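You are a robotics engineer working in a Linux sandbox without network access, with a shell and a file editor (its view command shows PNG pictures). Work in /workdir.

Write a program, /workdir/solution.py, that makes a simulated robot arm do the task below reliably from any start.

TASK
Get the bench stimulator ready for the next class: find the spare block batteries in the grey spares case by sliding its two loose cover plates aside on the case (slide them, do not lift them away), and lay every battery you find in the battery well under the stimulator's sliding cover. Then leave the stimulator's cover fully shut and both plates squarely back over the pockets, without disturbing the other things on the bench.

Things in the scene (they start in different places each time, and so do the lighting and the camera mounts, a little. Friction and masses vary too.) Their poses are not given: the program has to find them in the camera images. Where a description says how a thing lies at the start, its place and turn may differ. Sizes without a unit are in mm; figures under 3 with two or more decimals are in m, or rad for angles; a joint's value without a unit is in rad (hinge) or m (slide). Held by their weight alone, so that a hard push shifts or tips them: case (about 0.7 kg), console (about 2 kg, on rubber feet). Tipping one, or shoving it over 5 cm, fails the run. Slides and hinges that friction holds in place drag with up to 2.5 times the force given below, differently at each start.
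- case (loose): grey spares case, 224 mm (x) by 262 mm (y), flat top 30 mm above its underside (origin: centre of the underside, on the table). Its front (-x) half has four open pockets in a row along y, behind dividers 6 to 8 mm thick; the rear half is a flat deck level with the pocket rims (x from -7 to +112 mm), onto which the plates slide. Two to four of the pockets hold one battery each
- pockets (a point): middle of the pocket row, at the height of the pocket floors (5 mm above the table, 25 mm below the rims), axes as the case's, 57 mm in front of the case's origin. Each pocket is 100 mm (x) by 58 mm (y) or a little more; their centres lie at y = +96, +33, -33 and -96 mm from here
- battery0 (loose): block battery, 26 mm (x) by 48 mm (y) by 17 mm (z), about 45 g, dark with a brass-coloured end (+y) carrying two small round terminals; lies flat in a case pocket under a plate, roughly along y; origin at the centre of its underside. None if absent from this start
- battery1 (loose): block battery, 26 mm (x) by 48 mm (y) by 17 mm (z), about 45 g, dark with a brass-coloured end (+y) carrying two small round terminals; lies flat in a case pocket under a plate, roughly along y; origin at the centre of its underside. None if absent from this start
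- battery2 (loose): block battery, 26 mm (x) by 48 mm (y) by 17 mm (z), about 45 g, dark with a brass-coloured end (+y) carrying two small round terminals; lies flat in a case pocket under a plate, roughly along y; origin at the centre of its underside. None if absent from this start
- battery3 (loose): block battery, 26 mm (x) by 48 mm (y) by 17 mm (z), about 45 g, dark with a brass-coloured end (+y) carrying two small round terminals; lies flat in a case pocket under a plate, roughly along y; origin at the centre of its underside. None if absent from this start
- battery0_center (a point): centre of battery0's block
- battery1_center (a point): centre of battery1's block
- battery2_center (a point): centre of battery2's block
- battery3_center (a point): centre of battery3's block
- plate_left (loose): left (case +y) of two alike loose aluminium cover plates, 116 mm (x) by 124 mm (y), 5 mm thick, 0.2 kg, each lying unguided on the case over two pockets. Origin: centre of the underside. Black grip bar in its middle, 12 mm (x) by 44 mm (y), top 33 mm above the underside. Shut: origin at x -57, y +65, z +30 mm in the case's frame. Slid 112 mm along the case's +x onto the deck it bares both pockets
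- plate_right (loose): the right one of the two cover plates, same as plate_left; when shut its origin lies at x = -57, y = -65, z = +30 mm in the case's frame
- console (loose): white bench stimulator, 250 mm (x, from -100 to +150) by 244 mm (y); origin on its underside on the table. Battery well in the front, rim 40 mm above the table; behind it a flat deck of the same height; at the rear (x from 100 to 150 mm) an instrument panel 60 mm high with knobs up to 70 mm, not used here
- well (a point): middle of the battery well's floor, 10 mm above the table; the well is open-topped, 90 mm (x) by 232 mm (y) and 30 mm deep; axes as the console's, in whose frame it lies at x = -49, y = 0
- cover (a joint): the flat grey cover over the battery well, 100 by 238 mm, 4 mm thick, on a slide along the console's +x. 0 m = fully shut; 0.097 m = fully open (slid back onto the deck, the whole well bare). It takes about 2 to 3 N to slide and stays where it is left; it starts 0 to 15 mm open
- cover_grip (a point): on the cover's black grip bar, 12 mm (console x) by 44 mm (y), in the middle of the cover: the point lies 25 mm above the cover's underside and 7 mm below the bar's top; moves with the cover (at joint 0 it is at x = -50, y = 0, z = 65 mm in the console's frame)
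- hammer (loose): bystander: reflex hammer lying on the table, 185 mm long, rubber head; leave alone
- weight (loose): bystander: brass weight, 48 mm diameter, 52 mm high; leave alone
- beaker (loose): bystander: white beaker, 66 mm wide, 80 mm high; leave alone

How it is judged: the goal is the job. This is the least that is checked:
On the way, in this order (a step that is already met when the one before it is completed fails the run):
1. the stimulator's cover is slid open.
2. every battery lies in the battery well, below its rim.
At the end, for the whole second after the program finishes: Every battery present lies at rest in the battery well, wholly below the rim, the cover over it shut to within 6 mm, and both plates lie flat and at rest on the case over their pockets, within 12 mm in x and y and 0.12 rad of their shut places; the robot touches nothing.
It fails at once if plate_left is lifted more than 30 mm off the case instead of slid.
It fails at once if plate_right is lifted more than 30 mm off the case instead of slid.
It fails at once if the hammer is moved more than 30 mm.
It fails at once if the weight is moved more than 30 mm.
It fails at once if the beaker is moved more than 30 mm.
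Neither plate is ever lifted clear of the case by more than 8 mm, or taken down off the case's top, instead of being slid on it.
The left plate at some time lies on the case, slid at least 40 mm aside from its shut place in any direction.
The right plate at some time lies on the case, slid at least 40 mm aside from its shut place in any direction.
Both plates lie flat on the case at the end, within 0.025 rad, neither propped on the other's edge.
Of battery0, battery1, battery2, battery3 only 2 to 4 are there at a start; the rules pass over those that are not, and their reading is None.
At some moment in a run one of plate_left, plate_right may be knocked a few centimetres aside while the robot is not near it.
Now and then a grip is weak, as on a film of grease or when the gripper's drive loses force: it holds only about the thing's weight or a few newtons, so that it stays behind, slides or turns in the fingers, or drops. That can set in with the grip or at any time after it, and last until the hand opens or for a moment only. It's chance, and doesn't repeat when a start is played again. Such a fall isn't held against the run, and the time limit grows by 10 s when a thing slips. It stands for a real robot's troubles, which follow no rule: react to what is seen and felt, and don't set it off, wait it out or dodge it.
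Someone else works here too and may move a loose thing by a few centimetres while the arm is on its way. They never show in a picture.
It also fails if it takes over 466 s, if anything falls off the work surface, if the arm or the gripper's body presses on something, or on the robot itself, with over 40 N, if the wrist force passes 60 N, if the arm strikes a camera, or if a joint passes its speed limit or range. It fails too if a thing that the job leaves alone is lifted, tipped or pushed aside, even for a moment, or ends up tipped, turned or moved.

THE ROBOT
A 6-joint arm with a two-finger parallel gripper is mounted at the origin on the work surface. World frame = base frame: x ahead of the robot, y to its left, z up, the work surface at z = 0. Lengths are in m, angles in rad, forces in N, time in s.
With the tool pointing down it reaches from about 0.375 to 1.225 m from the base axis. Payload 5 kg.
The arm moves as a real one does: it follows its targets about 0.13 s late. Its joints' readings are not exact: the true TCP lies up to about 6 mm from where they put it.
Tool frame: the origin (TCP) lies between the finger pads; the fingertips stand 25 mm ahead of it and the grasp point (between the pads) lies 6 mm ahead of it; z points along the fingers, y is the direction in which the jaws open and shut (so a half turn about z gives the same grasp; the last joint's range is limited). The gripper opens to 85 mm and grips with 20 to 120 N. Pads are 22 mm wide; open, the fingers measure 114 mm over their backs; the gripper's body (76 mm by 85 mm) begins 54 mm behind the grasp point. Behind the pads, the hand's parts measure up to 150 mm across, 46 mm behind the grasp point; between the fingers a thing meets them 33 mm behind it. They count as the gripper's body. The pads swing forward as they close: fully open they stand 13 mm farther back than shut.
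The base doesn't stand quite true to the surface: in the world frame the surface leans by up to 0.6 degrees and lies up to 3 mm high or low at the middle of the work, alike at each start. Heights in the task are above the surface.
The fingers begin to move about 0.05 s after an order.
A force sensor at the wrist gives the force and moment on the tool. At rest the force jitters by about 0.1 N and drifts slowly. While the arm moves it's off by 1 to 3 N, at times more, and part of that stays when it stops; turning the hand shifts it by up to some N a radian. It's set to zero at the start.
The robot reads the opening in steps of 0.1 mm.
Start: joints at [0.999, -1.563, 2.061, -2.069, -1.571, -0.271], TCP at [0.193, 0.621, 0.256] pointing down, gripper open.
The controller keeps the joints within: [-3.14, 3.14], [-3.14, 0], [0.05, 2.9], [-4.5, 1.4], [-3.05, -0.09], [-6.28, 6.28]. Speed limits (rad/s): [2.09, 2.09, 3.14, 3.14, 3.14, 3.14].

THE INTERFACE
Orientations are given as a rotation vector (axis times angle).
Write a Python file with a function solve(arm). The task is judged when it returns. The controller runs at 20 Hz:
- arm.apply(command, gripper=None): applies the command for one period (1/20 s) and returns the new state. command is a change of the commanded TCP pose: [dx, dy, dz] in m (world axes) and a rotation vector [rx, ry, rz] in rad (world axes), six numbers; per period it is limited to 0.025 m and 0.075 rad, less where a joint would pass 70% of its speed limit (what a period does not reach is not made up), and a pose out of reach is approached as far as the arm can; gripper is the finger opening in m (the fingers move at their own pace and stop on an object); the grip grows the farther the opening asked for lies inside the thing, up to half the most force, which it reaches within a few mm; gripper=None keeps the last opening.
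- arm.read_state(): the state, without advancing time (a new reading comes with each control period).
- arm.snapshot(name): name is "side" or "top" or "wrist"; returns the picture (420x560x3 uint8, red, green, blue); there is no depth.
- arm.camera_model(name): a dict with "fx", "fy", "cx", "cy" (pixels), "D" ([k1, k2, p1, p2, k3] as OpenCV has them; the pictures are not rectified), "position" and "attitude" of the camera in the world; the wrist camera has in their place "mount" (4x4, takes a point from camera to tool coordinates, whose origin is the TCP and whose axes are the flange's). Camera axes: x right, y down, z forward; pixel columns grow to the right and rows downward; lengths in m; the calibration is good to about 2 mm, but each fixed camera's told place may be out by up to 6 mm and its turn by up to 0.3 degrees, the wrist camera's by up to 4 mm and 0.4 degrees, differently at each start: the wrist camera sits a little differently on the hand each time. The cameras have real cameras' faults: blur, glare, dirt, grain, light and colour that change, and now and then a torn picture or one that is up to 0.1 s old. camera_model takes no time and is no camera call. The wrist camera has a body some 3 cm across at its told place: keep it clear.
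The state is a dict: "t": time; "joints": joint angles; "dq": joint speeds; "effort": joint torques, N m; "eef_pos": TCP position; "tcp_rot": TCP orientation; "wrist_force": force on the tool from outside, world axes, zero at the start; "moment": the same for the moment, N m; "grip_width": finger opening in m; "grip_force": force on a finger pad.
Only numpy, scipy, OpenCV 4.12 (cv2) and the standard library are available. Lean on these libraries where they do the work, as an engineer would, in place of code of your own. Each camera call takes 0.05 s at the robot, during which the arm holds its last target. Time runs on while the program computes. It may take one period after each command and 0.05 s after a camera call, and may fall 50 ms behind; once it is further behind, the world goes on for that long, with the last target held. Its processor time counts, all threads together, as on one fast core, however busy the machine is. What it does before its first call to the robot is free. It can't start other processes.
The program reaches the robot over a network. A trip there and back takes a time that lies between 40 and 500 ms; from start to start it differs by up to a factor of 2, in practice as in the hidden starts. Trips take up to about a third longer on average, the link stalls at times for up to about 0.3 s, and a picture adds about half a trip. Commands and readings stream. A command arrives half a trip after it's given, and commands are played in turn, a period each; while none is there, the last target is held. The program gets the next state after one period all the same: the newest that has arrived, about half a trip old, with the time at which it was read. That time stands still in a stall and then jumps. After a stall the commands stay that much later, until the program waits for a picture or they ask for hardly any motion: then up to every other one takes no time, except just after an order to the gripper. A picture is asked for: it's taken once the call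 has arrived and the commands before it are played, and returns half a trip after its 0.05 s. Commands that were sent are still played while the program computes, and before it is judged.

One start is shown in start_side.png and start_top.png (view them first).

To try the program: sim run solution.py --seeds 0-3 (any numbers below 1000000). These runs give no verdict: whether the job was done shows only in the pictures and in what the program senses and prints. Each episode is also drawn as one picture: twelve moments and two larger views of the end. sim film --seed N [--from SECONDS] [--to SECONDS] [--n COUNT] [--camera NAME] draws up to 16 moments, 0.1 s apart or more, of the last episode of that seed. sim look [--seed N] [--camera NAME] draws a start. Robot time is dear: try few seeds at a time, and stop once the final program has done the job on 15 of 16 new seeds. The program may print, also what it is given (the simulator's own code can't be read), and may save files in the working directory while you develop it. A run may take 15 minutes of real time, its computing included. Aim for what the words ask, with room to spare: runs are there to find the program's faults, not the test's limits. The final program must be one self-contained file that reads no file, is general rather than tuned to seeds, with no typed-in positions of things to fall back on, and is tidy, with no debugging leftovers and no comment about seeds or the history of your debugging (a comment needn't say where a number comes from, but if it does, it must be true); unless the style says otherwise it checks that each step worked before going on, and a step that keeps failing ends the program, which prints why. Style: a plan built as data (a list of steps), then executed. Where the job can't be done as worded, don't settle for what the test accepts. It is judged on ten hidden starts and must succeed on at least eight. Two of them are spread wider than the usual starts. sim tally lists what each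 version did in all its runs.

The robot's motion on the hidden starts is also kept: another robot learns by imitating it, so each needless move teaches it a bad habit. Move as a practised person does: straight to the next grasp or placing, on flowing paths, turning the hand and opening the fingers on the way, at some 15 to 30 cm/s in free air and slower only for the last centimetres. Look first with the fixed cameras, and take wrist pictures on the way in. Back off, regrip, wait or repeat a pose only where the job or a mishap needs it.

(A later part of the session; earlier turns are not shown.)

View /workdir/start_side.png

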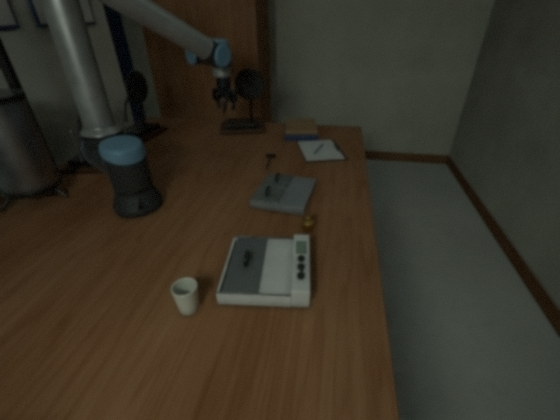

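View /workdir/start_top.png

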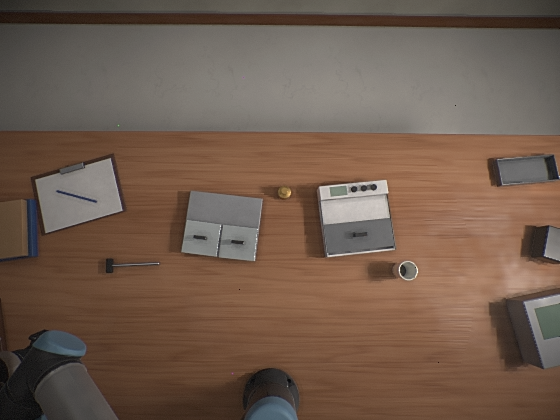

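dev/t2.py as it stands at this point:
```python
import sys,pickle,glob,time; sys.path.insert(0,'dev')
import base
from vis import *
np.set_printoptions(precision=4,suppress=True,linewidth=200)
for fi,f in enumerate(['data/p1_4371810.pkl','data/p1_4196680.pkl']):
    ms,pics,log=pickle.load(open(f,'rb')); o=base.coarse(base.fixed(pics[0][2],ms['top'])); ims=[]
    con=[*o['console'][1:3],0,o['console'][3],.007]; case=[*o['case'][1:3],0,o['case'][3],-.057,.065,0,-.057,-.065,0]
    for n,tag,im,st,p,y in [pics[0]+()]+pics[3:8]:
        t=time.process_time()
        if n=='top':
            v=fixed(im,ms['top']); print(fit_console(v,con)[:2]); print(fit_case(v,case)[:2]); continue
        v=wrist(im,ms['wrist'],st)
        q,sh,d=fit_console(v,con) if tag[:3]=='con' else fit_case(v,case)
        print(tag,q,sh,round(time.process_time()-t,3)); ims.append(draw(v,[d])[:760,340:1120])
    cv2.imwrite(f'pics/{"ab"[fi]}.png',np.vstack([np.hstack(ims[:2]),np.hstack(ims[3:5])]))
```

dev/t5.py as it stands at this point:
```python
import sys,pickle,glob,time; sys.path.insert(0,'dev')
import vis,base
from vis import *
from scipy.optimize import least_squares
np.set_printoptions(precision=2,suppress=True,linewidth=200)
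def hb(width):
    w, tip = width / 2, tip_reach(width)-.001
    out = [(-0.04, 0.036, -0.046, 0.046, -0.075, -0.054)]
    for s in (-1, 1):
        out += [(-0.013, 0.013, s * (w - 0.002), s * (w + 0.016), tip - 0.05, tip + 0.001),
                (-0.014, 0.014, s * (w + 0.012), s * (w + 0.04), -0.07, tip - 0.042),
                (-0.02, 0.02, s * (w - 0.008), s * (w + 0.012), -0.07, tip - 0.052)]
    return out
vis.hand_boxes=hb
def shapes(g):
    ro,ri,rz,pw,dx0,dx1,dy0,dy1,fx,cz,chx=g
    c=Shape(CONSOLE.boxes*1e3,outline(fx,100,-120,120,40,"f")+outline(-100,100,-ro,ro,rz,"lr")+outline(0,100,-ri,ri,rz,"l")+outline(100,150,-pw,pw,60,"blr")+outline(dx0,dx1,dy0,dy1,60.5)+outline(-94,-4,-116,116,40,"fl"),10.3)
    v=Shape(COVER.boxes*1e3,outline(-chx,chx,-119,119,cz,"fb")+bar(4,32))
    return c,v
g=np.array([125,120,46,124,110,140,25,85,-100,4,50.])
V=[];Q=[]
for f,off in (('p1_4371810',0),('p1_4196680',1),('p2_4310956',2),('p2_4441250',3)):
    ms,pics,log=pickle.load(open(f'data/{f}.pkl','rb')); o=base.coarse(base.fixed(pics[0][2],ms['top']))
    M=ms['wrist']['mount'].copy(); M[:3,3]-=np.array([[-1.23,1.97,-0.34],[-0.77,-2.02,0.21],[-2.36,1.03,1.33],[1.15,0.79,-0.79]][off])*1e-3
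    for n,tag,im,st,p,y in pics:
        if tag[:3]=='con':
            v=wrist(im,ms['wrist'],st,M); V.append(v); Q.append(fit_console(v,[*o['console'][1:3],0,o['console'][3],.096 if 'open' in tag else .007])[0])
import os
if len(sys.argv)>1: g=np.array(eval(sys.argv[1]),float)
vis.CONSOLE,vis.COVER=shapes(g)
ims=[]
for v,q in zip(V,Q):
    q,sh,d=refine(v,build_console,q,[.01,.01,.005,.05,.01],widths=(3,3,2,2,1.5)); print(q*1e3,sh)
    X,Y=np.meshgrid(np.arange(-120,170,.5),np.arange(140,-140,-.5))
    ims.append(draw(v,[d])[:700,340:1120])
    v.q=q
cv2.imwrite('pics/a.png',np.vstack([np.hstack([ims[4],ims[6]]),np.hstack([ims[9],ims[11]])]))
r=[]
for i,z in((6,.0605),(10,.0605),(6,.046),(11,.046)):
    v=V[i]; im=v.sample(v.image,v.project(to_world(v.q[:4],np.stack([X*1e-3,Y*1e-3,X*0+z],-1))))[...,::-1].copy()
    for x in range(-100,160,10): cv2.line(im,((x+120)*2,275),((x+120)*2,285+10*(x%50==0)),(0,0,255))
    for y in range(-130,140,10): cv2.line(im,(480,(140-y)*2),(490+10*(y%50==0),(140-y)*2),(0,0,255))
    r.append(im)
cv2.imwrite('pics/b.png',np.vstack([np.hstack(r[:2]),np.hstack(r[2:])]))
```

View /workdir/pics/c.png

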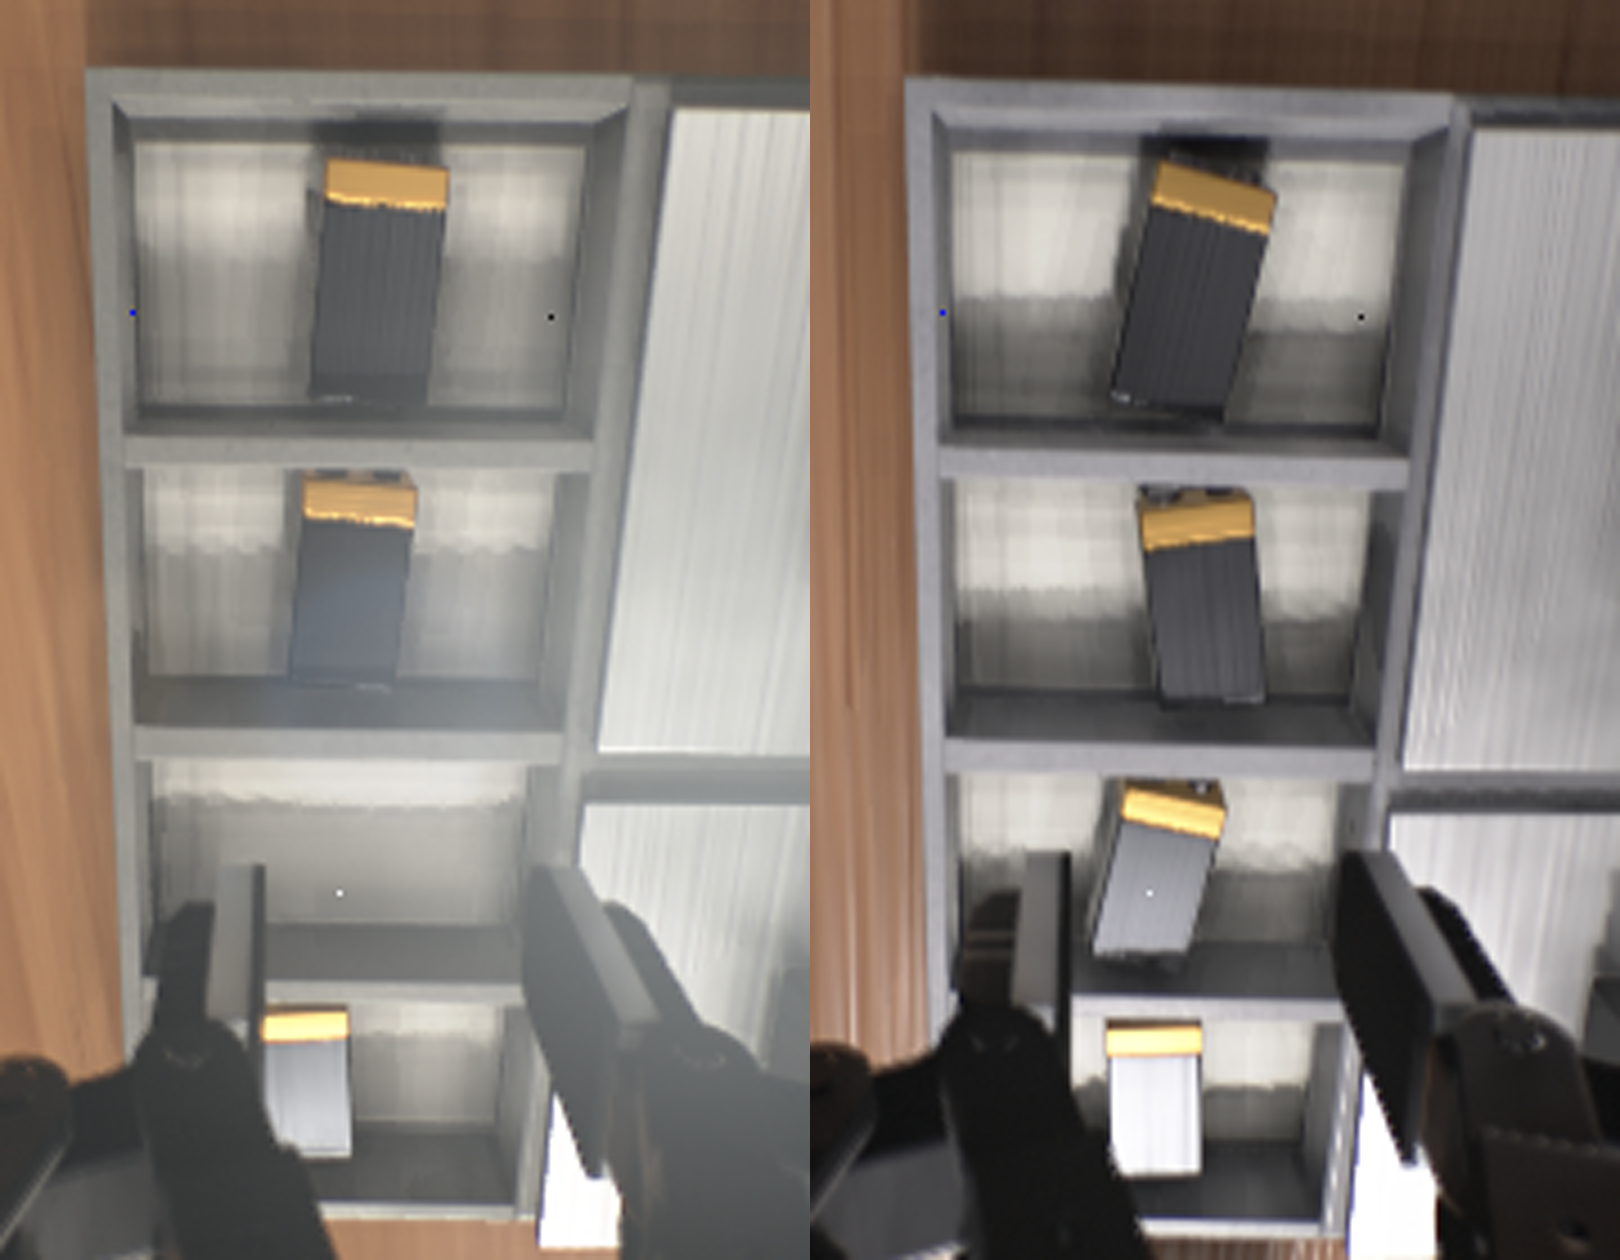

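```bash
cd /workdir; cat > solution.py <<'E'
"""Moves the spare batteries from the case into the stimulator's well and shuts everything again.

Things are found by laying the edges of their known shapes on the pictures: first roughly with a
fixed camera, then with the wrist camera just before each grasp or placing. The job is a list of
steps (make_plan), each with a goal that is tested against what was seen and felt (execute).

A pose is (x, y, z, yaw); a battery's pose has a pitch and a roll as well. The hand always points
down: its pose has x along the jaws' travel and y towards the wrist camera.
"""
import itertools
from collections import Counter, namedtuple
from functools import partial

import cv2
import numpy as np
from scipy import ndimage
from scipy.spatial.transform import Rotation

MM = 1e-3
PERIOD = 0.05


class Setback(Exception):
    """Something did not work; the plan goes on at the step named `resume` (default: the same)."""

    def __init__(self, why, resume=None):
        super().__init__(why)
        self.resume = resume


# ---------------------------------------------------------------------------------- geometry

def rotation(pose):
    c, s = np.cos(pose[3]), np.sin(pose[3])
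    turn = np.array([[c, -s, 0.0], [s, c, 0.0], [0.0, 0.0, 1.0]])
    if len(pose) == 4:
        return turn
    (cp, cr), (sp, sr) = np.cos(pose[4:]), np.sin(pose[4:])
    return turn @ np.array([[cr, 0.0, sr], [sp * sr, cp, -sp * cr], [-cp * sr, sp, cp * cr]])


def to_world(pose, points):
    return np.asarray(points, float) @ rotation(pose).T + pose[:3]


def to_local(pose, points):
    return (np.asarray(points, float) - pose[:3]) @ rotation(pose)


def compose(base, local):
    """The pose `local`, given in the upright frame `base`, in the world."""
    return np.array([*to_world(base, local[:3]), base[3] + local[3], *local[4:]])


def relative(base, pose):
    return np.array([*to_local(base, pose[:3]), pose[3] - base[3], *pose[4:]])


def corners(box):
    """Corners of a box (x0, x1, y0, y1, z0, z1)."""
    return np.array(list(itertools.product(box[0:2], box[2:4], box[4:6])), float)


def grid(reach, step):
    line = np.arange(-round(reach / step), round(reach / step) + 1) * step
    return np.array([(x, y, 0.0) for x in line for y in line if np.hypot(x, y) <= 1.05 * reach])


def overlap(a, b):
    """Area, in square millimetres, that the convex hulls of two sets of points share in plan."""
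    a, b = (cv2.convexHull(np.float32(p[:, :2] / MM)) for p in (a, b))
    return cv2.intersectConvexConvex(a, b)[0]


# ------------------------------------------------------------------------ the things' shapes

# How an edge shows: the change of (brightness, warmth of colour) on crossing it outwards, and how
# much the opposite change counts.
ON_WOOD = (0.0, 1.0, 0.0)
BRIGHT = (-0.85, 0.5, 0.2)
DARK = (0.85, 0.5, 0.0)
GLOSSY = (0.85, 0.5, 0.6)
BRASS = (-0.25, -1.0, 0.0)
ANY = (1.0, 0.0, 1.0)

# An edge shows when just one of its two `faces` looks towards the camera.
Edge = namedtuple("Edge", "start end outward faces cue")
Pieces = namedtuple("Pieces", "points spans outward cues owner")
X, Y, Z = np.eye(3)


def mark(start, end, outward, cue):
    return Edge(start, end, outward, (Z, -Z), cue)


def outline(x0, x1, y0, y1, z, cue, sides="fblr"):
    """The front, back, left and right edges of a level rectangle."""
    edges = {"f": ((x0, y0, z), (x0, y1, z), -X), "b": ((x1, y0, z), (x1, y1, z), X),
             "l": ((x0, y1, z), (x1, y1, z), Y), "r": ((x0, y0, z), (x1, y0, z), -Y)}
    return [mark(*edges[side], cue) for side in sides]


def silhouette(box, cue, without=None):
    """A box's edges, of which only those on its silhouette show, less those of the face `without`."""
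    points = corners(box)
    sides = np.sign(points - points.mean(0))
    edges = []
    for i, j in itertools.combinations(range(8), 2):
        faces = [np.eye(3)[k] * sides[i, k] for k in range(3) if sides[i, k] == sides[j, k]]
        if len(faces) == 2 and (without is None or max(f @ without for f in faces) < 1):
            edges.append(Edge(points[i], points[j], faces[0] + faces[1], faces, cue))
    return edges


class Shape:
    """Solid boxes, and edges cut into pieces about `piece` long; all given in millimetres."""

    def __init__(self, boxes, edges, piece):
        self.boxes = np.array(boxes, float).reshape(-1, 6) * MM
        rows = []
        for edge in edges:
            start, run = np.array(edge.start) * MM, np.subtract(edge.end, edge.start) * MM
            n = max(1, round(np.linalg.norm(run) / MM / piece))
            rows += [(start + run * (i + 0.5) / n, run / n / 2, edge.outward, edge.faces, edge.cue)
                     for i in range(n)]
        self.points, self.spans, self.outward, self.faces, self.cues = map(np.array, zip(*rows))


POCKETS = [(-107, -7, y0, y1, 5, 30) for y0, y1 in ((67, 125), (4, 62), (-62, -4), (-125, -67))]
CASE = Shape(
    [(-7, 112, -131, 131, 0, 30), (-112, -107, -131, 131, 0, 30), (-107, -7, -131, 131, 0, 5)]
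    + [(-107, -7, y0, y1, 0, 30) for y0, y1 in ((125, 131), (62, 67), (-4, 4), (-67, -62), (-131, -125))],
    outline(-112, 112, -131, 131, 30, ON_WOOD)
    + [edge for pocket in POCKETS for edge in outline(*pocket[:4], 30, GLOSSY)], 11)
PLATE = Shape([(-58, 58, -62, 62, 0, 5), (-6, 6, -22, 22, 5, 33)],
              outline(-58, 58, -62, 62, 5, BRIGHT) + silhouette((-6, 6, -22, 22, 5, 33), DARK), 8)
WELL = (-94, -4, -116, 116, 10, 40)
CONSOLE = Shape(
    [(-4, 100, -122, 122, 0, 40), (100, 150, -122, 122, 0, 60), (-100, -94, -122, 122, 0, 40),
     (-94, -4, 116, 122, 0, 40), (-94, -4, -122, -116, 0, 40), (-94, -4, -116, 116, 0, 10),
     (-100, 100, 120, 124, 40, 46), (-100, 100, -124, -120, 40, 46), (113, 137, -85, 8, 60, 70)],
    outline(-100, 100, -120, 120, 40, ON_WOOD, "f") + outline(-100, 100, -124, 124, 46, ON_WOOD, "lr")
    + outline(100, 150, -122, 122, 60, ON_WOOD, "blr") + outline(108, 142, 25, 85, 61, DARK), 10)
COVER = Shape([(-50, 50, -119, 119, 0, 4), (-6, 6, -22, 22, 4, 32)],
              outline(-50, 50, -119, 119, 4, DARK, "fb") + silhouette((-6, 6, -22, 22, 4, 32), DARK), 8)
BLOCK = (-13, 13, -24, 24, -8.5, 8.5)
BAND = (-13, 13, 15, 24, -8.5, 8.5)
BATTERY = Shape(
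    [BLOCK],
    silhouette((-13, 13, -24, 15, -8.5, 8.5), GLOSSY, without=Y) + silhouette(BAND, BRASS, without=-Y)
    + [mark((-13, 15, z), (13, 15, z), -Y, BRASS) for z in (-8.5, 8.5)]
    + [mark((x, 15, -8.5), (x, 15, 8.5), -Y, BRASS) for x in (-13, 13)], 5)


def open_pads():
    """The edges of the fully open pads that the wrist camera sees, in the hand's frame."""
    edges = []
    for x, back in ((-42.8, 18), (42.8, 28)):
        side = np.sign(x)
        edges += [mark((x, 10.1, -10.8), (x, -10.1, -10.8), -side * X, GLOSSY),
                  mark((x, -10.1, -10.8), (x, -10.1, back - 10.8), -side * X, GLOSSY),
                  mark((x, 10.1, -10.8), (x + 7 * side, 10.1, -10.8), Y, GLOSSY),
                  mark((x + 2.4 * side, 10.1, -7.8), (x + 2.4 * side, 10.1, 24), side * X, GLOSSY),
                  mark((x + 2 * side, 10.1, 24.3), (x + 7.5 * side, 10.1, 24.3), Y, GLOSSY)]
    return Shape([], edges, 3.5)


def tip_reach(opening):
    """How far the fingertips stand below the TCP."""
    return np.interp(opening / MM, [0, 30, 50, 70, 85], [25, 23.8, 21.2, 16.7, 12]) * MM


def hand_boxes(opening):
    """Boxes, in the hand's frame, round the parts of the hand that the wrist camera sees."""
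    w, tip = opening / 2 / MM, -tip_reach(opening) / MM
    boxes = [(-46, 46, -33, 33, 67, 80)]
    for s in (-1, 1):
        boxes += [(s * (w - 1.5), s * (w + 16), -12, 12, tip, tip + 50),
                  (s * (w + 12), s * (w + 38), -13, 13, tip + 44, 80),
                  (s * (w - 8), s * (w + 12), -19, 19, tip + 66, 80)]
    return np.array(boxes) * MM


# The console's parameters are its pose and the cover's slide; the case's are its pose and then
# (x, y, yaw) of the left and of the right plate in the case's frame.
COVER_SHUT, COVER_OPEN = 0.0, 0.097
PLATES_SHUT = np.array([(-0.057, 0.065, 0.0), (-0.057, -0.065, 0.0)])
PLATES_ASIDE = np.array([(0.055, 0.066, 0.0), (0.055, -0.066, 0.0)])


def console_bodies(q):
    return [(CONSOLE, q[:4]), (COVER, compose(q[:4], [q[4] - 0.050, 0, 0.040, 0]))]


def case_bodies(q):
    return [(CASE, q[:4])] + [(PLATE, compose(q[:4], [x, y, 0.030, a])) for x, y, a in q[4:].reshape(2, 3)]


# ------------------------------------------------------------------------------------ vision

class View:
    """A picture with the place and attitude of the camera that took it."""

    def __init__(self, image, model, attitude, position):
        self.model, self.attitude, self.position = model, attitude, np.asarray(position, float)
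        self.image = cv2.medianBlur(image, 3)
        rgb = np.sqrt(cv2.GaussianBlur(self.image.astype(np.float32), (0, 0), 0.7) + 4)
        self.shades = cv2.transform(rgb, np.float32([[1 / 3, 1 / 3, 1 / 3], [0.7, 0, -0.7]]))
        self.free = np.zeros(image.shape[:2], np.uint8)
        self.free[3:-3, 3:-3] = 1
        small = cv2.resize(self.shades, None, fx=0.5, fy=0.5, interpolation=cv2.INTER_AREA)
        self.slopes = cv2.merge([cv2.Sobel(small, cv2.CV_32F, *d, scale=1 / 8) for d in ((1, 0), (0, 1))])
        self.edge_maps = {}

    def pixels(self, x, y, z):
        """Column and row of points in camera axes."""
        m, z = self.model, np.maximum(z, 1e-3)
        x, y = x / z, y / z
        if np.any(m["D"]):
            k1, k2, p1, p2, k3 = map(float, m["D"])
            r = np.minimum(x * x + y * y, 1.5)
            k = 1 + r * (k1 + r * (k2 + r * k3))
            x, y = x * k + 2 * p1 * x * y + p2 * (r + 2 * x * x), y * k + p1 * (r + 2 * y * y) + 2 * p2 * x * y
        return float(m["fx"]) * x + float(m["cx"]), float(m["fy"]) * y + float(m["cy"])

    def project(self, points):
        c = (np.asarray(points) - self.position) @ self.attitude
        return np.stack(self.pixels(c[..., 0], c[..., 1], c[..., 2]), -1)

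    def at_height(self, pixel, z):
        """The point at height z that shows at a pixel."""
        m = self.model
        matrix = np.array([[m["fx"], 0, m["cx"]], [0, m["fy"], m["cy"]], [0, 0, 1.0]])
        ray = self.attitude @ np.append(cv2.undistortPoints(np.float64([[pixel]]), matrix, m["D"]), 1)
        return self.position + ray * (z - self.position[2]) / ray[2]

    @staticmethod
    def sample(layer, pixels):
        where = np.float32(pixels).reshape(len(pixels), -1, 2)
        return cv2.remap(layer, where, None, cv2.INTER_LINEAR).reshape(pixels.shape[:-1] + layer.shape[2:])

    def region(self, points):
        """Mask of the pixels within the points' convex hull."""
        hull = cv2.convexHull(np.int32(np.clip(self.project(points), -5000, 5000).round()))
        return cv2.fillConvexPoly(np.zeros_like(self.free), hull, 1) > 0

    def unblocked(self, points, bodies):
        clear = np.ones(len(points), bool)
        for shape, pose in bodies:
            start = to_local(pose, points)[:, None]
            ray = to_local(pose, self.position) - start + 1e-9
            a = (shape.boxes[:, 0::2] + 0.2 * MM - start) / ray
            b = (shape.boxes[:, 1::2] - 0.2 * MM - start) / ray
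            enter, leave = np.minimum(a, b).max(2), np.maximum(a, b).min(2)
            clear &= ~((leave > enter) & (leave > 0)).any(1)
        return clear

    def sees(self, points, bodies):
        return (self.sample(self.free, self.project(points)[None])[0] > 0) & self.unblocked(points, bodies)

    def showing(self, bodies):
        """For each piece of the bodies' edges, whether it shows from this side."""
        facing = [np.einsum("nfk,nk->nf", shape.faces, to_local(pose, self.position) - shape.points) > 0
                  for shape, pose in bodies]
        return np.concatenate([f[:, 0] != f[:, 1] for f in facing])

    def trace(self, pieces):
        """Each piece's middle, half length and outward normal in the picture."""
        middle = self.project(pieces.points)
        half = self.project(pieces.points + pieces.spans) - middle
        normal = half[:, ::-1] * [-1, 1] / (np.linalg.norm(half, axis=1, keepdims=True) + 1e-9)
        out = self.project(pieces.points + pieces.outward * MM) - middle
        return middle, half, np.where((normal * out).sum(1, keepdims=True) < 0, -normal, normal)

    def edge_map(self, cue, direction):
        """At half size, how well (0 to 1) each place shows an edge facing one of 24 directions."""
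        if (cue, direction) not in self.edge_maps:
            c, s = np.cos(direction * np.pi / 12), np.sin(direction * np.pi / 12)
            across, along = (self.slopes @ np.float32(np.outer(d, cue[:2]).ravel()) for d in ((c, s), (-s, c)))
            g = np.maximum(np.maximum(across, -cue[2] * across) - 1.5 * np.abs(along), 0) ** 2
            g = cv2.GaussianBlur(cv2.dilate(g / (g + 0.05), np.ones((2, 2))), (3, 3), 0)
            g[self.free[::2, ::2] == 0] = 0.2
            g[[0, -1]] = g[:, [0, -1]] = 0.2
            self.edge_maps[cue, direction] = g
        return self.edge_maps[cue, direction]


def pieces_of(bodies, keep=slice(None)):
    parts = []
    for i, (shape, pose) in enumerate(bodies):
        turn = rotation(pose).T
        parts.append((shape.points @ turn + pose[:3], shape.spans @ turn, shape.outward @ turn,
                      shape.cues, np.full(len(shape.cues), i)))
    return Pieces(*(np.concatenate(column)[keep] for column in zip(*parts)))


def scan(view, bodies, shifts, blockers=(), most=100):
    """How well the bodies' edges lie on the picture's after each of the shifts."""
    keep = np.flatnonzero(view.showing(bodies) & view.unblocked(pieces_of(bodies).points, [*bodies, *blockers]))
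    if len(keep) < 6:
        return np.zeros(len(shifts))
    pieces = pieces_of(bodies, keep[np.unique(np.linspace(0, len(keep) - 1, most).astype(int))])
    normal = view.trace(pieces)[2]
    directions = np.round(np.arctan2(normal[:, 1], normal[:, 0]) * 12 / np.pi).astype(int) % 24
    base, moved = np.float32((pieces.points - view.position) @ view.attitude), np.float32(shifts @ view.attitude)
    u, v = view.pixels(*(base[:, k, None] + moved[:, k] for k in range(3)))
    rows, columns = view.slopes.shape[:2]
    index = (np.clip(v * 0.5 + 0.75, 0, rows - 1).astype(np.int32) * columns
             + np.clip(u * 0.5 + 0.75, 0, columns - 1).astype(np.int32))
    return np.mean([view.edge_map(tuple(cue), d).take(i)
                    for cue, d, i in zip(pieces.cues.tolist(), directions.tolist(), index)], axis=0)


def search(view, build, q, at, reach, turn, pick=slice(None)):
    """q with the shift (parameters at[:2]) and the turn (at[2]) that best fit the picked bodies."""
    best = (-np.inf, q)
    shifts = grid(reach, 0.0035)
    frame = q[:4] * [0, 0, 0, at[0] > 0]
    for angle in np.arange(-round(turn / 0.04), round(turn / 0.04) + 1) * 0.04:
        trial = q.copy()
        trial[at[2]] += angle
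        scores = (scan(view, build(trial)[pick], to_world(frame, shifts))
                  - 0.5 * np.linalg.norm(shifts, axis=1) - 0.06 * abs(angle))
        if scores.max() > best[0]:
            trial[at[:2]] += shifts[scores.argmax(), :2]
            best = (scores.max(), trial)
    return best[1]


# `share` and `count`: per body, the part of its visible pieces that lie on an edge, and their number.
Fit = namedtuple("Fit", "q share count")


def refine(view, build, q, spread, blockers=(), widths=(5, 4, 3, 2, 1.5, 1.5)):
    """Fits the parameters q of build(q) to the nearest edges; `spread` is how far each may be off."""
    start, spread = np.array(q, float), np.array(spread, float)
    q, offsets = start.copy(), np.arange(-11, 11.1, 0.5)
    for i, width in enumerate(widths):
        bodies = build(q)
        if i % 2 == 0:
            keep = view.showing(bodies) & view.sees(pieces_of(bodies).points, [*bodies, *blockers])
        if keep.sum() < 6:
            return Fit(start, np.zeros(len(bodies)), np.zeros(len(bodies), int))
        pieces = pieces_of(bodies, keep)
        middle, half, normal = view.trace(pieces)
        patch = (middle[:, None, None] + offsets[:, None, None] * normal[:, None, None]
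                 + np.linspace(-0.8, 0.8, 5)[:, None] * half[:, None, None])
        profile = np.einsum("noc,nc->no", view.sample(view.shades, patch).mean(2), pieces.cues[:, :2])
        slope = 2 * ndimage.gaussian_filter1d(profile, 1.2, axis=1, order=1)
        slope = np.maximum(slope, -pieces.cues[:, 2:] * slope)
        slope *= view.sample(view.free, patch[:, :, 2])
        before, peak, after = slope[:, :-2], slope[:, 1:-1], slope[:, 2:]
        strength = peak / (peak + 0.3) * ((peak >= before) & (peak > after) & (peak > 0.06))
        k = np.arange(len(middle)), (strength * np.exp(-0.5 * (offsets[1:-1] / width) ** 2)).argmax(1)
        miss = offsets[1:-1][k[1]] + np.clip(
            0.25 * (before[k] - after[k]) / np.minimum(before[k] - 2 * peak[k] + after[k], -1e-6), -0.5, 0.5)
        jacobian = np.stack([((view.project(pieces_of(build(q + 1e-5 * e), keep).points) - middle) * normal).sum(1)
                             for e in np.eye(len(q))], 1) / 1e-5
        step = np.zeros(len(q))
        for _ in range(4):
            weight = strength[k] / (1 + ((miss - jacobian @ step) / (0.7 * width)) ** 2) ** 2
            step = np.linalg.solve(jacobian.T @ (weight[:, None] * jacobian) + np.diag(spread ** -2),
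                                   jacobian.T @ (weight * miss) + (start - q) / spread ** 2)
        q = q + step
    hit = (np.abs(miss - jacobian @ step) < 1.4) & (strength[k] > 0.25)
    count = np.bincount(pieces.owner, minlength=len(bodies))
    return Fit(q, np.bincount(pieces.owner, hit, len(bodies)) / np.maximum(count, 1), count)


def fit_console(view, q, reach, height_spread):
    q = search(view, console_bodies, q, [0, 1, 3], reach, 0.28)
    slides = np.arange(COVER_SHUT, COVER_OPEN + MM, 2 * MM)
    scores = scan(view, console_bodies(q)[1:], (slides - q[4])[:, None] * rotation(q[:4])[:, 0])
    q[4] = slides[(scores - 0.5 * np.abs(slides - q[4])).argmax()]
    return refine(view, console_bodies, q, [0.01, 0.01, height_spread, 0.05, 0.005])


def fit_case(view, q, reach, height_spread):
    q = search(view, case_bodies, q, [0, 1, 3], reach, 0.28)
    spread = [0.01, 0.01, height_spread, 0.05] + [0.004, 0.004, 0.04] * 2
    for i in (0, 1):
        if view.sees(pieces_of(case_bodies(q)[i + 1:i + 2]).points, []).mean() > 0.3:
            q = search(view, case_bodies, q, [4 + 3 * i, 5 + 3 * i, 6 + 3 * i], 0.056, 0.4, slice(i + 1, i + 2))
    return refine(view, case_bodies, q, spread)


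# Plan views for the first, rough search: rectangles (x0, x1, y0, y1) with their brightness.
PLAN_VIEWS = {
    "case": [(-112, 112, -131, 131, 0.5), (-115, 1, 3, 127, 0.7), (-115, 1, -127, -3, 0.7),
             (-63, -51, 43, 87, 0.1), (-63, -51, -87, -43, 0.1)],
    "console": [(-100, 150, -122, 122, 0.9), (-93, 7, -119, 119, 0.45), (-49, -37, -22, 22, 0.1),
                (113, 137, -85, 8, 0.4), (108, 142, 25, 85, 0.55)]}


def spot(view, name):
    """Searches the whole bench for a thing's plan view; returns the match (0 to 1) and the pose."""
    def detail(layer):
        return cv2.GaussianBlur(layer, (0, 0), 0.8) - cv2.GaussianBlur(layer, (0, 0), 5)

    cell, half = 5 * MM, 40
    xs, ys = np.arange(0.05, 1.2, cell), np.arange(-0.85, 0.85, cell)
    bench = np.stack(np.broadcast_arrays(xs[:, None], ys, 0.04), -1)
    rgb = view.sample(view.image, view.project(bench)).astype(np.float32) + 8
    layers = detail(np.log(rgb.mean(2))), detail(np.log(rgb[..., 0] / rgb[..., 2]))
    line = np.arange(-half, half + 1) * cell / MM
    window = np.stack(np.broadcast_arrays(line[:, None], line, 0.0), -1)
    best = (-1.0, None)
    for yaw in np.arange(-0.8, 0.81, 0.05):
        x, y, _ = np.moveaxis(to_local([0, 0, 0, yaw], window), -1, 0)
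        bright, warm = np.full(x.shape, 0.45, np.float32), np.ones(x.shape, np.float32)
        for x0, x1, y0, y1, shade in PLAN_VIEWS[name]:
            inside = (x > x0) & (x < x1) & (y > y0) & (y < y1)
            bright[inside], warm[inside] = shade, 0
        match = sum(cv2.matchTemplate(layer, detail(template), cv2.TM_CCORR_NORMED)
                    for layer, template in zip(layers, (np.log(bright + 0.1), warm))) / 2
        i, j = np.unravel_index(match.argmax(), match.shape)
        if match[i, j] > best[0]:
            best = (match[i, j], np.array([xs[i + half], ys[j + half], 0.0, yaw]))
    return best


def brass_spots(view, opening):
    """Pixels at which something of brass shows within an opening, given by its corners."""
    inside = view.region(opening) & (view.free > 0)
    if inside.sum() < 100:
        return []
    warmth = cv2.GaussianBlur(view.shades[..., 1], (0, 0), 1.2)
    warmth = (warmth - np.median(warmth[inside])) * inside
    _, _, stats, centres = cv2.connectedComponentsWithStats(np.uint8(warmth > max(0.6, 0.35 * warmth.max())))
    return [c for c, s in zip(centres[1:], stats[1:]) if s[cv2.CC_STAT_AREA] >= 35]


def fit_battery(view, pixel, floor, yaws, rolls, scene):
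    """The battery, lying level at height `floor`, whose brass end shows at the pixel."""
    shifts, best = grid(0.006, 0.002), (-1.0, None)
    for yaw, roll in itertools.product(yaws, rolls):
        height = 0.026 if roll else 0.017
        pose = compose([*view.at_height(pixel, floor + height), yaw], [0, -0.0205, -height / 2, 0, 0, roll])
        scores = scan(view, [(BATTERY, pose)], shifts, scene)
        if scores.max() > best[0]:
            pose[:3] += shifts[scores.argmax()]
            best = (scores.max(), pose)
    return refine(view, lambda q: [(BATTERY, q)], best[1], [0.004, 0.004, 0.0004, 0.12, 0.002, 0.002],
                  scene, widths=(3, 2, 2, 1.5))
E
cat > dev/dbg.py <<'E'
import sys,pickle,glob,time; sys.path.insert(0,'/workdir')
import solution as S
from solution import *
np.set_printoptions(precision=1,suppress=True,linewidth=220)
def fixed(im,m): return View(im,m,Rotation.from_rotvec(m['attitude']).as_matrix(),m['position'])
def wrist(im,m,st,off=(0,0,0),mask=True):
    R=Rotation.from_rotvec(st['tcp_rot']).as_matrix(); M=m['mount']; pose=np.append(st['eef_pos'],np.arctan2(R[1,1],R[0,1]))
    v=View(im,m,R@M[:3,:3],to_world(pose,-np.array(off))+R@M[:3,3]); v.hand=pose
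    if mask:
        for b in hand_boxes(st['grip_width']): v.free[v.region(to_world(pose,corners(b)))]=0
    return v
def calib(im,m,st):
    v=wrist(im,m,st,mask=False); P=open_pads(); sh=grid(.007,.001)
    b=lambda q:[(P,compose(v.hand,[*q,0]))]
    q=sh[scan(v,b([0,0,0]),to_world(v.hand*[0,0,0,1],sh)).argmax()]
    return refine(v,b,q,[.003]*3,widths=(3,3,2,2,1.5,1.5))
def draw(v,bodies,k=2,tag=''):
    im=v.image[...,::-1].copy()
    im=cv2.convertScaleAbs(im,alpha=min(2.5,235/np.percentile(im,97)))
    im[v.free==0]=im[v.free==0]//2+np.uint8([60,0,0])
    im=cv2.resize(im,None,fx=k,fy=k,interpolation=cv2.INTER_CUBIC)
    if bodies:
      keep=v.showing(bodies)&v.unblocked(pieces_of(bodies).points,[b for b in bodies if len(b[0].boxes)])
      pc=pieces_of(bodies,keep); uv,half,n=v.trace(pc)
      f=lambda a:tuple(np.int32(np.clip(((a+.5)*k-.5),-9999,9999)*16).tolist())
      for p,h,o in zip(uv,half,pc.owner): cv2.line(im,f(p-h*.5),f(p+h*.5),(255,0,255) if bodies[o][0] is BATTERY else [(0,220,0),(0,0,255),(255,160,0)][o%3],1,16,4)
    cv2.putText(im,tag,(int(175*k),20),0,.55,(0,255,255),1,16)
    return im
def mosaic(ims,n,path):
    ims=list(ims)
    while len(ims)%n: ims.append(ims[0]*0)
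    cv2.imwrite(path,np.vstack([np.hstack(ims[i:i+n]) for i in range(0,len(ims),n)]))
E
cat > dev/t6.py <<'E'
import sys; sys.path.insert(0,'dev')
from dbg import *
A=[];B=[]
for f in ('p1_4371810','p1_4196680','p2_4310956','p2_4441250'):
    ms,pics,log=pickle.load(open(f'data/{f}.pkl','rb')); v=fixed(pics[0][2],ms['top'])
    con=fit_console(v,np.r_[spot(v,'console')[1],.007],.014,.002); case=fit_case(v,np.r_[spot(v,'case')[1],PLATES_SHUT.ravel()],.014,.002)
    c=calib(pics[2][2],ms['wrist'],pics[2][3]); print(f,c.q*1e3,c.share); print(' top',con.q*1e3,con.share*100,case.q*1e3,case.share*100)
    for n,tag,im,st,p,y in pics[3:]:
        if n!='wrist' or tag=='shut': continue
        t=time.process_time(); v=wrist(im,ms['wrist'],st,c.q); ex=[]
        if tag[:3]=='con':
            q=con.q.copy(); q[4]=.096 if 'open' in tag else q[4]
            r=fit_console(v,q,.065,.004); b=console_bodies(r.q)
        else:
            q=case.q.copy()
            if tag=='plate1': q[4:7]=PLATES_ASIDE[0]
            if 'pock' in tag: q[4:]=PLATES_ASIDE.ravel()
            r=fit_case(v,q,.065,.004); b=case_bodies(r.q)
            if 'pock' in tag:
                for px in brass_spots(v,to_world(r.q[:4],corners(np.array([-105,-9,-123,123,30,30])*MM))):
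                    g=fit_battery(v,px,r.q[2]+.005,r.q[3]+np.arange(-.4,.41,.1),[0],b); ex.append((BATTERY,g.q)); print('      ',relative(r.q[:4],g.q)*1e3,g.share*100,g.count)
        print('  %-9s'%tag,r.q*1e3,r.share*100,r.count,round(time.process_time()-t,2)); (A if tag[:3]=='con' else B).append(draw(v,b+ex,2,tag)[:700,340:1120])
mosaic([A[i] for i in(1,3,6,9)],2,'pics/a.png'); mosaic([B[i] for i in(5,7,9,13)],2,'pics/b.png')
E
python3 dev/t6.py
```

View /workdir/pics/a.png

View /workdir/pics/b.png

```text
p1_4371810 [ 1.9 -1.1  0.2] [0.9]
 top [ 668.  -220.1    0.8   62.2   13.5] [100.   65.5] [ 505.3  240.8    0.7 -148.   -53.4   71.     8.   -59.6  -62.6   32.8] [ 92.6 100.   95.2]
  con200    [ 666.2 -226.4    4.2   69.8   13.9] [92.6 64. ] [95 75] 0.07
  con140    [ 666.7 -226.6    4.    69.3   14.1] [76.7 61.5] [90 65] 0.06
  case200   [ 502.7  243.5    8.5 -145.2  -52.5   66.    11.   -58.7  -64.5   13.2] [100.   93.8  77.6] [59 80 58] 0.12
  caseL140  [ 503.4  243.5    7.9 -143.6  -52.6   66.2    8.9  -59.5  -63.9    5.4] [100.   85.9  77.8] [45 71 27] 0.12
  caseR140  [ 503.3  242.2    7.1 -145.5  -52.7   66.1    9.5  -58.8  -64.9   12.6] [100.   77.8  90.1] [47 63 71] 0.13
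p1_4196680 [-2.  -0.8 -0.2] [1.]
 top [482.3 132.4  -0.3 -26.9   8.2] [100. 100.] [ 450.1 -308.8   -0.6  137.1  -58.5   65.7   -3.8  -53.6  -66.8  -14.2] [100.   97.6 100. ]
  con200    [489.  121.8   6.8 -26.2   7.9] [81.3 77.1] [91 70] 0.06
  con140    [489.6 121.8   6.2 -27.5   7.9] [81.1 73.3] [74 60] 0.06
  case200   [ 456.3 -319.5    2.9  132.8  -60.3   62.1   -1.   -54.7  -70.5    0.7] [84.7 88.6 85.4] [59 79 48] 0.13
  caseL140  [ 456.2 -319.1    3.6  135.1  -59.9   62.1   -6.6  -54.6  -70.5   -8.7] [88.  85.1 85. ] [50 67 20] 0.11
  caseR140  [ 456.4 -324.     3.   132.6  -60.    66.9   -2.2  -54.5  -66.3   -9.6] [85.7 82.4 82.1] [42 68 67] 0.13
p2_4310956 [ 1.  -2.4 -1.3] [1.]
 top [ 530.3 -271.     1.1 -136.     5.9] [ 98.3 100. ] [ 647.7  226.     1.  -136.2  -56.6   66.5    4.7  -54.8  -69.3   33.9] [100.   98.8  95.2]
  con       [ 542.5 -287.6    4.5 -137.7    5.4] [77.  93.1] [100  72] 0.07
  congrip   [ 546.4 -258.9    3.6 -137.9    6.5] [83.3 67.8] [18 59] 0.06
  conopen   [ 541.4 -285.5    5.  -140.9   85.1] [92.7 40.5] [82 84] 0.07
  conopen2  [ 543.  -285.8    4.2 -138.8   84.7] [81.1 38.6] [74 57] 0.07
  plate0    [ 645.5  225.4    7.1 -127.9  -56.2   65.     1.   -55.9  -67.    15.5] [80.8 94.  96.7] [52 84 61] 0.14
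  plate1    [ 643.8  223.     7.7 -125.4   57.7   63.3   -1.4  -54.9  -65.8   16. ] [86.6 93.9 88.1] [82 49 84] 0.14
       [-58.4  94.9  13.5 -32.7  -0.    0. ] [82.8] [29]
       [-60.   32.5  13.5 -48.9  -0.   -0. ] [97.7] [44]
       [ -64.2 -103.4   13.5   92.8   -0.     0. ] [59.5] [37]
  pockets   [ 644.5  222.4    8.1 -151.5   54.3   65.9   20.3   56.2  -69.4   33.2] [63.  92.4 97.6] [135  66  84] 0.18
       [-58.4  93.3  13.5 -83.1  -0.   -0.1] [77.3] [44]
       [ -64.    32.7   13.5 -210.1   -0.    -0. ] [45.5] [44]
       [-72.8 -97.4  13.5  51.2  -0.   -0. ] [92.9] [14]
  pockets2  [ 650.1  224.5    7.8 -119.1   52.5   62.4  -15.    49.7  -73.    -2.9] [61.8 86.9 97.6] [131  84  41] 0.2
p2_4441250 [0.8 1.2 0.8] [1.]
 top [ 575.1  255.1    2.  -100.2   11.2] [96.6 91.7] [ 544.6 -294.5    0.5   26.6  -59.    65.5   11.1  -56.2  -68.4   -7.9] [98.4 97.6 97.6]
  con       [ 564.8  281.8    7.1 -105.3    7. ] [92.8 47.6] [83 84] 0.06
  congrip   [ 563.4  282.4    0.2 -103.     7.6] [90.5 41.7] [42 48] 0.06
  conopen   [ 563.2  281.1    7.7 -106.5   85.1] [92.6 36.9] [81 84] 0.07
  conopen2  [ 564.4  280.5    7.5 -106.1   84.7] [80.6 42.3] [72 52] 0.06
  plate0    [ 545.2 -295.1    3.    22.9  -59.4   64.5   -2.1  -56.   -66.1   -5.5] [ 95.5  85.7 100. ] [44 84 61] 0.13
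  plate1    [ 543.6 -295.9    3.5   25.2   54.7   64.5   21.3  -55.1  -64.8   -5.8] [91.  85.7 88.1] [78 49 84] 0.13
       [ -54.3   95.7   13.5 -202.6   -0.    -0. ] [65.6] [32]
       [-46.5  31.3  13.5 152.   -0.   -0.1] [86.4] [44]
       [ -57.   -35.8   13.5 -352.6   -0.     0. ] [59.1] [44]
       [-52.5 -97.6  13.5  83.3   0.    0. ] [70.] [40]
  pockets   [ 542.9 -295.2    2.4   24.8   56.    63.7   13.2   57.   -69.8   20.3] [90.3 90.9 98.7] [134  66  79] 0.19
       [ -53.5   94.4   13.5 -235.6   -0.    -0.1] [75.] [44]
       [-46.5  27.6  13.5 132.5  -0.   -0. ] [60.5] [38]
       [ -53.2  -35.8   13.5 -145.9   -0.    -0. ] [62.2] [37]
       [-53.9 -98.2  13.5  57.8   0.    0. ] [78.6] [28]
  pockets2  [ 544.6 -294.3    2.4   28.6   55.6   63.8    6.9   56.   -70.    17.2] [83.1 79.8 97.1] [130  84  35] 0.19
```

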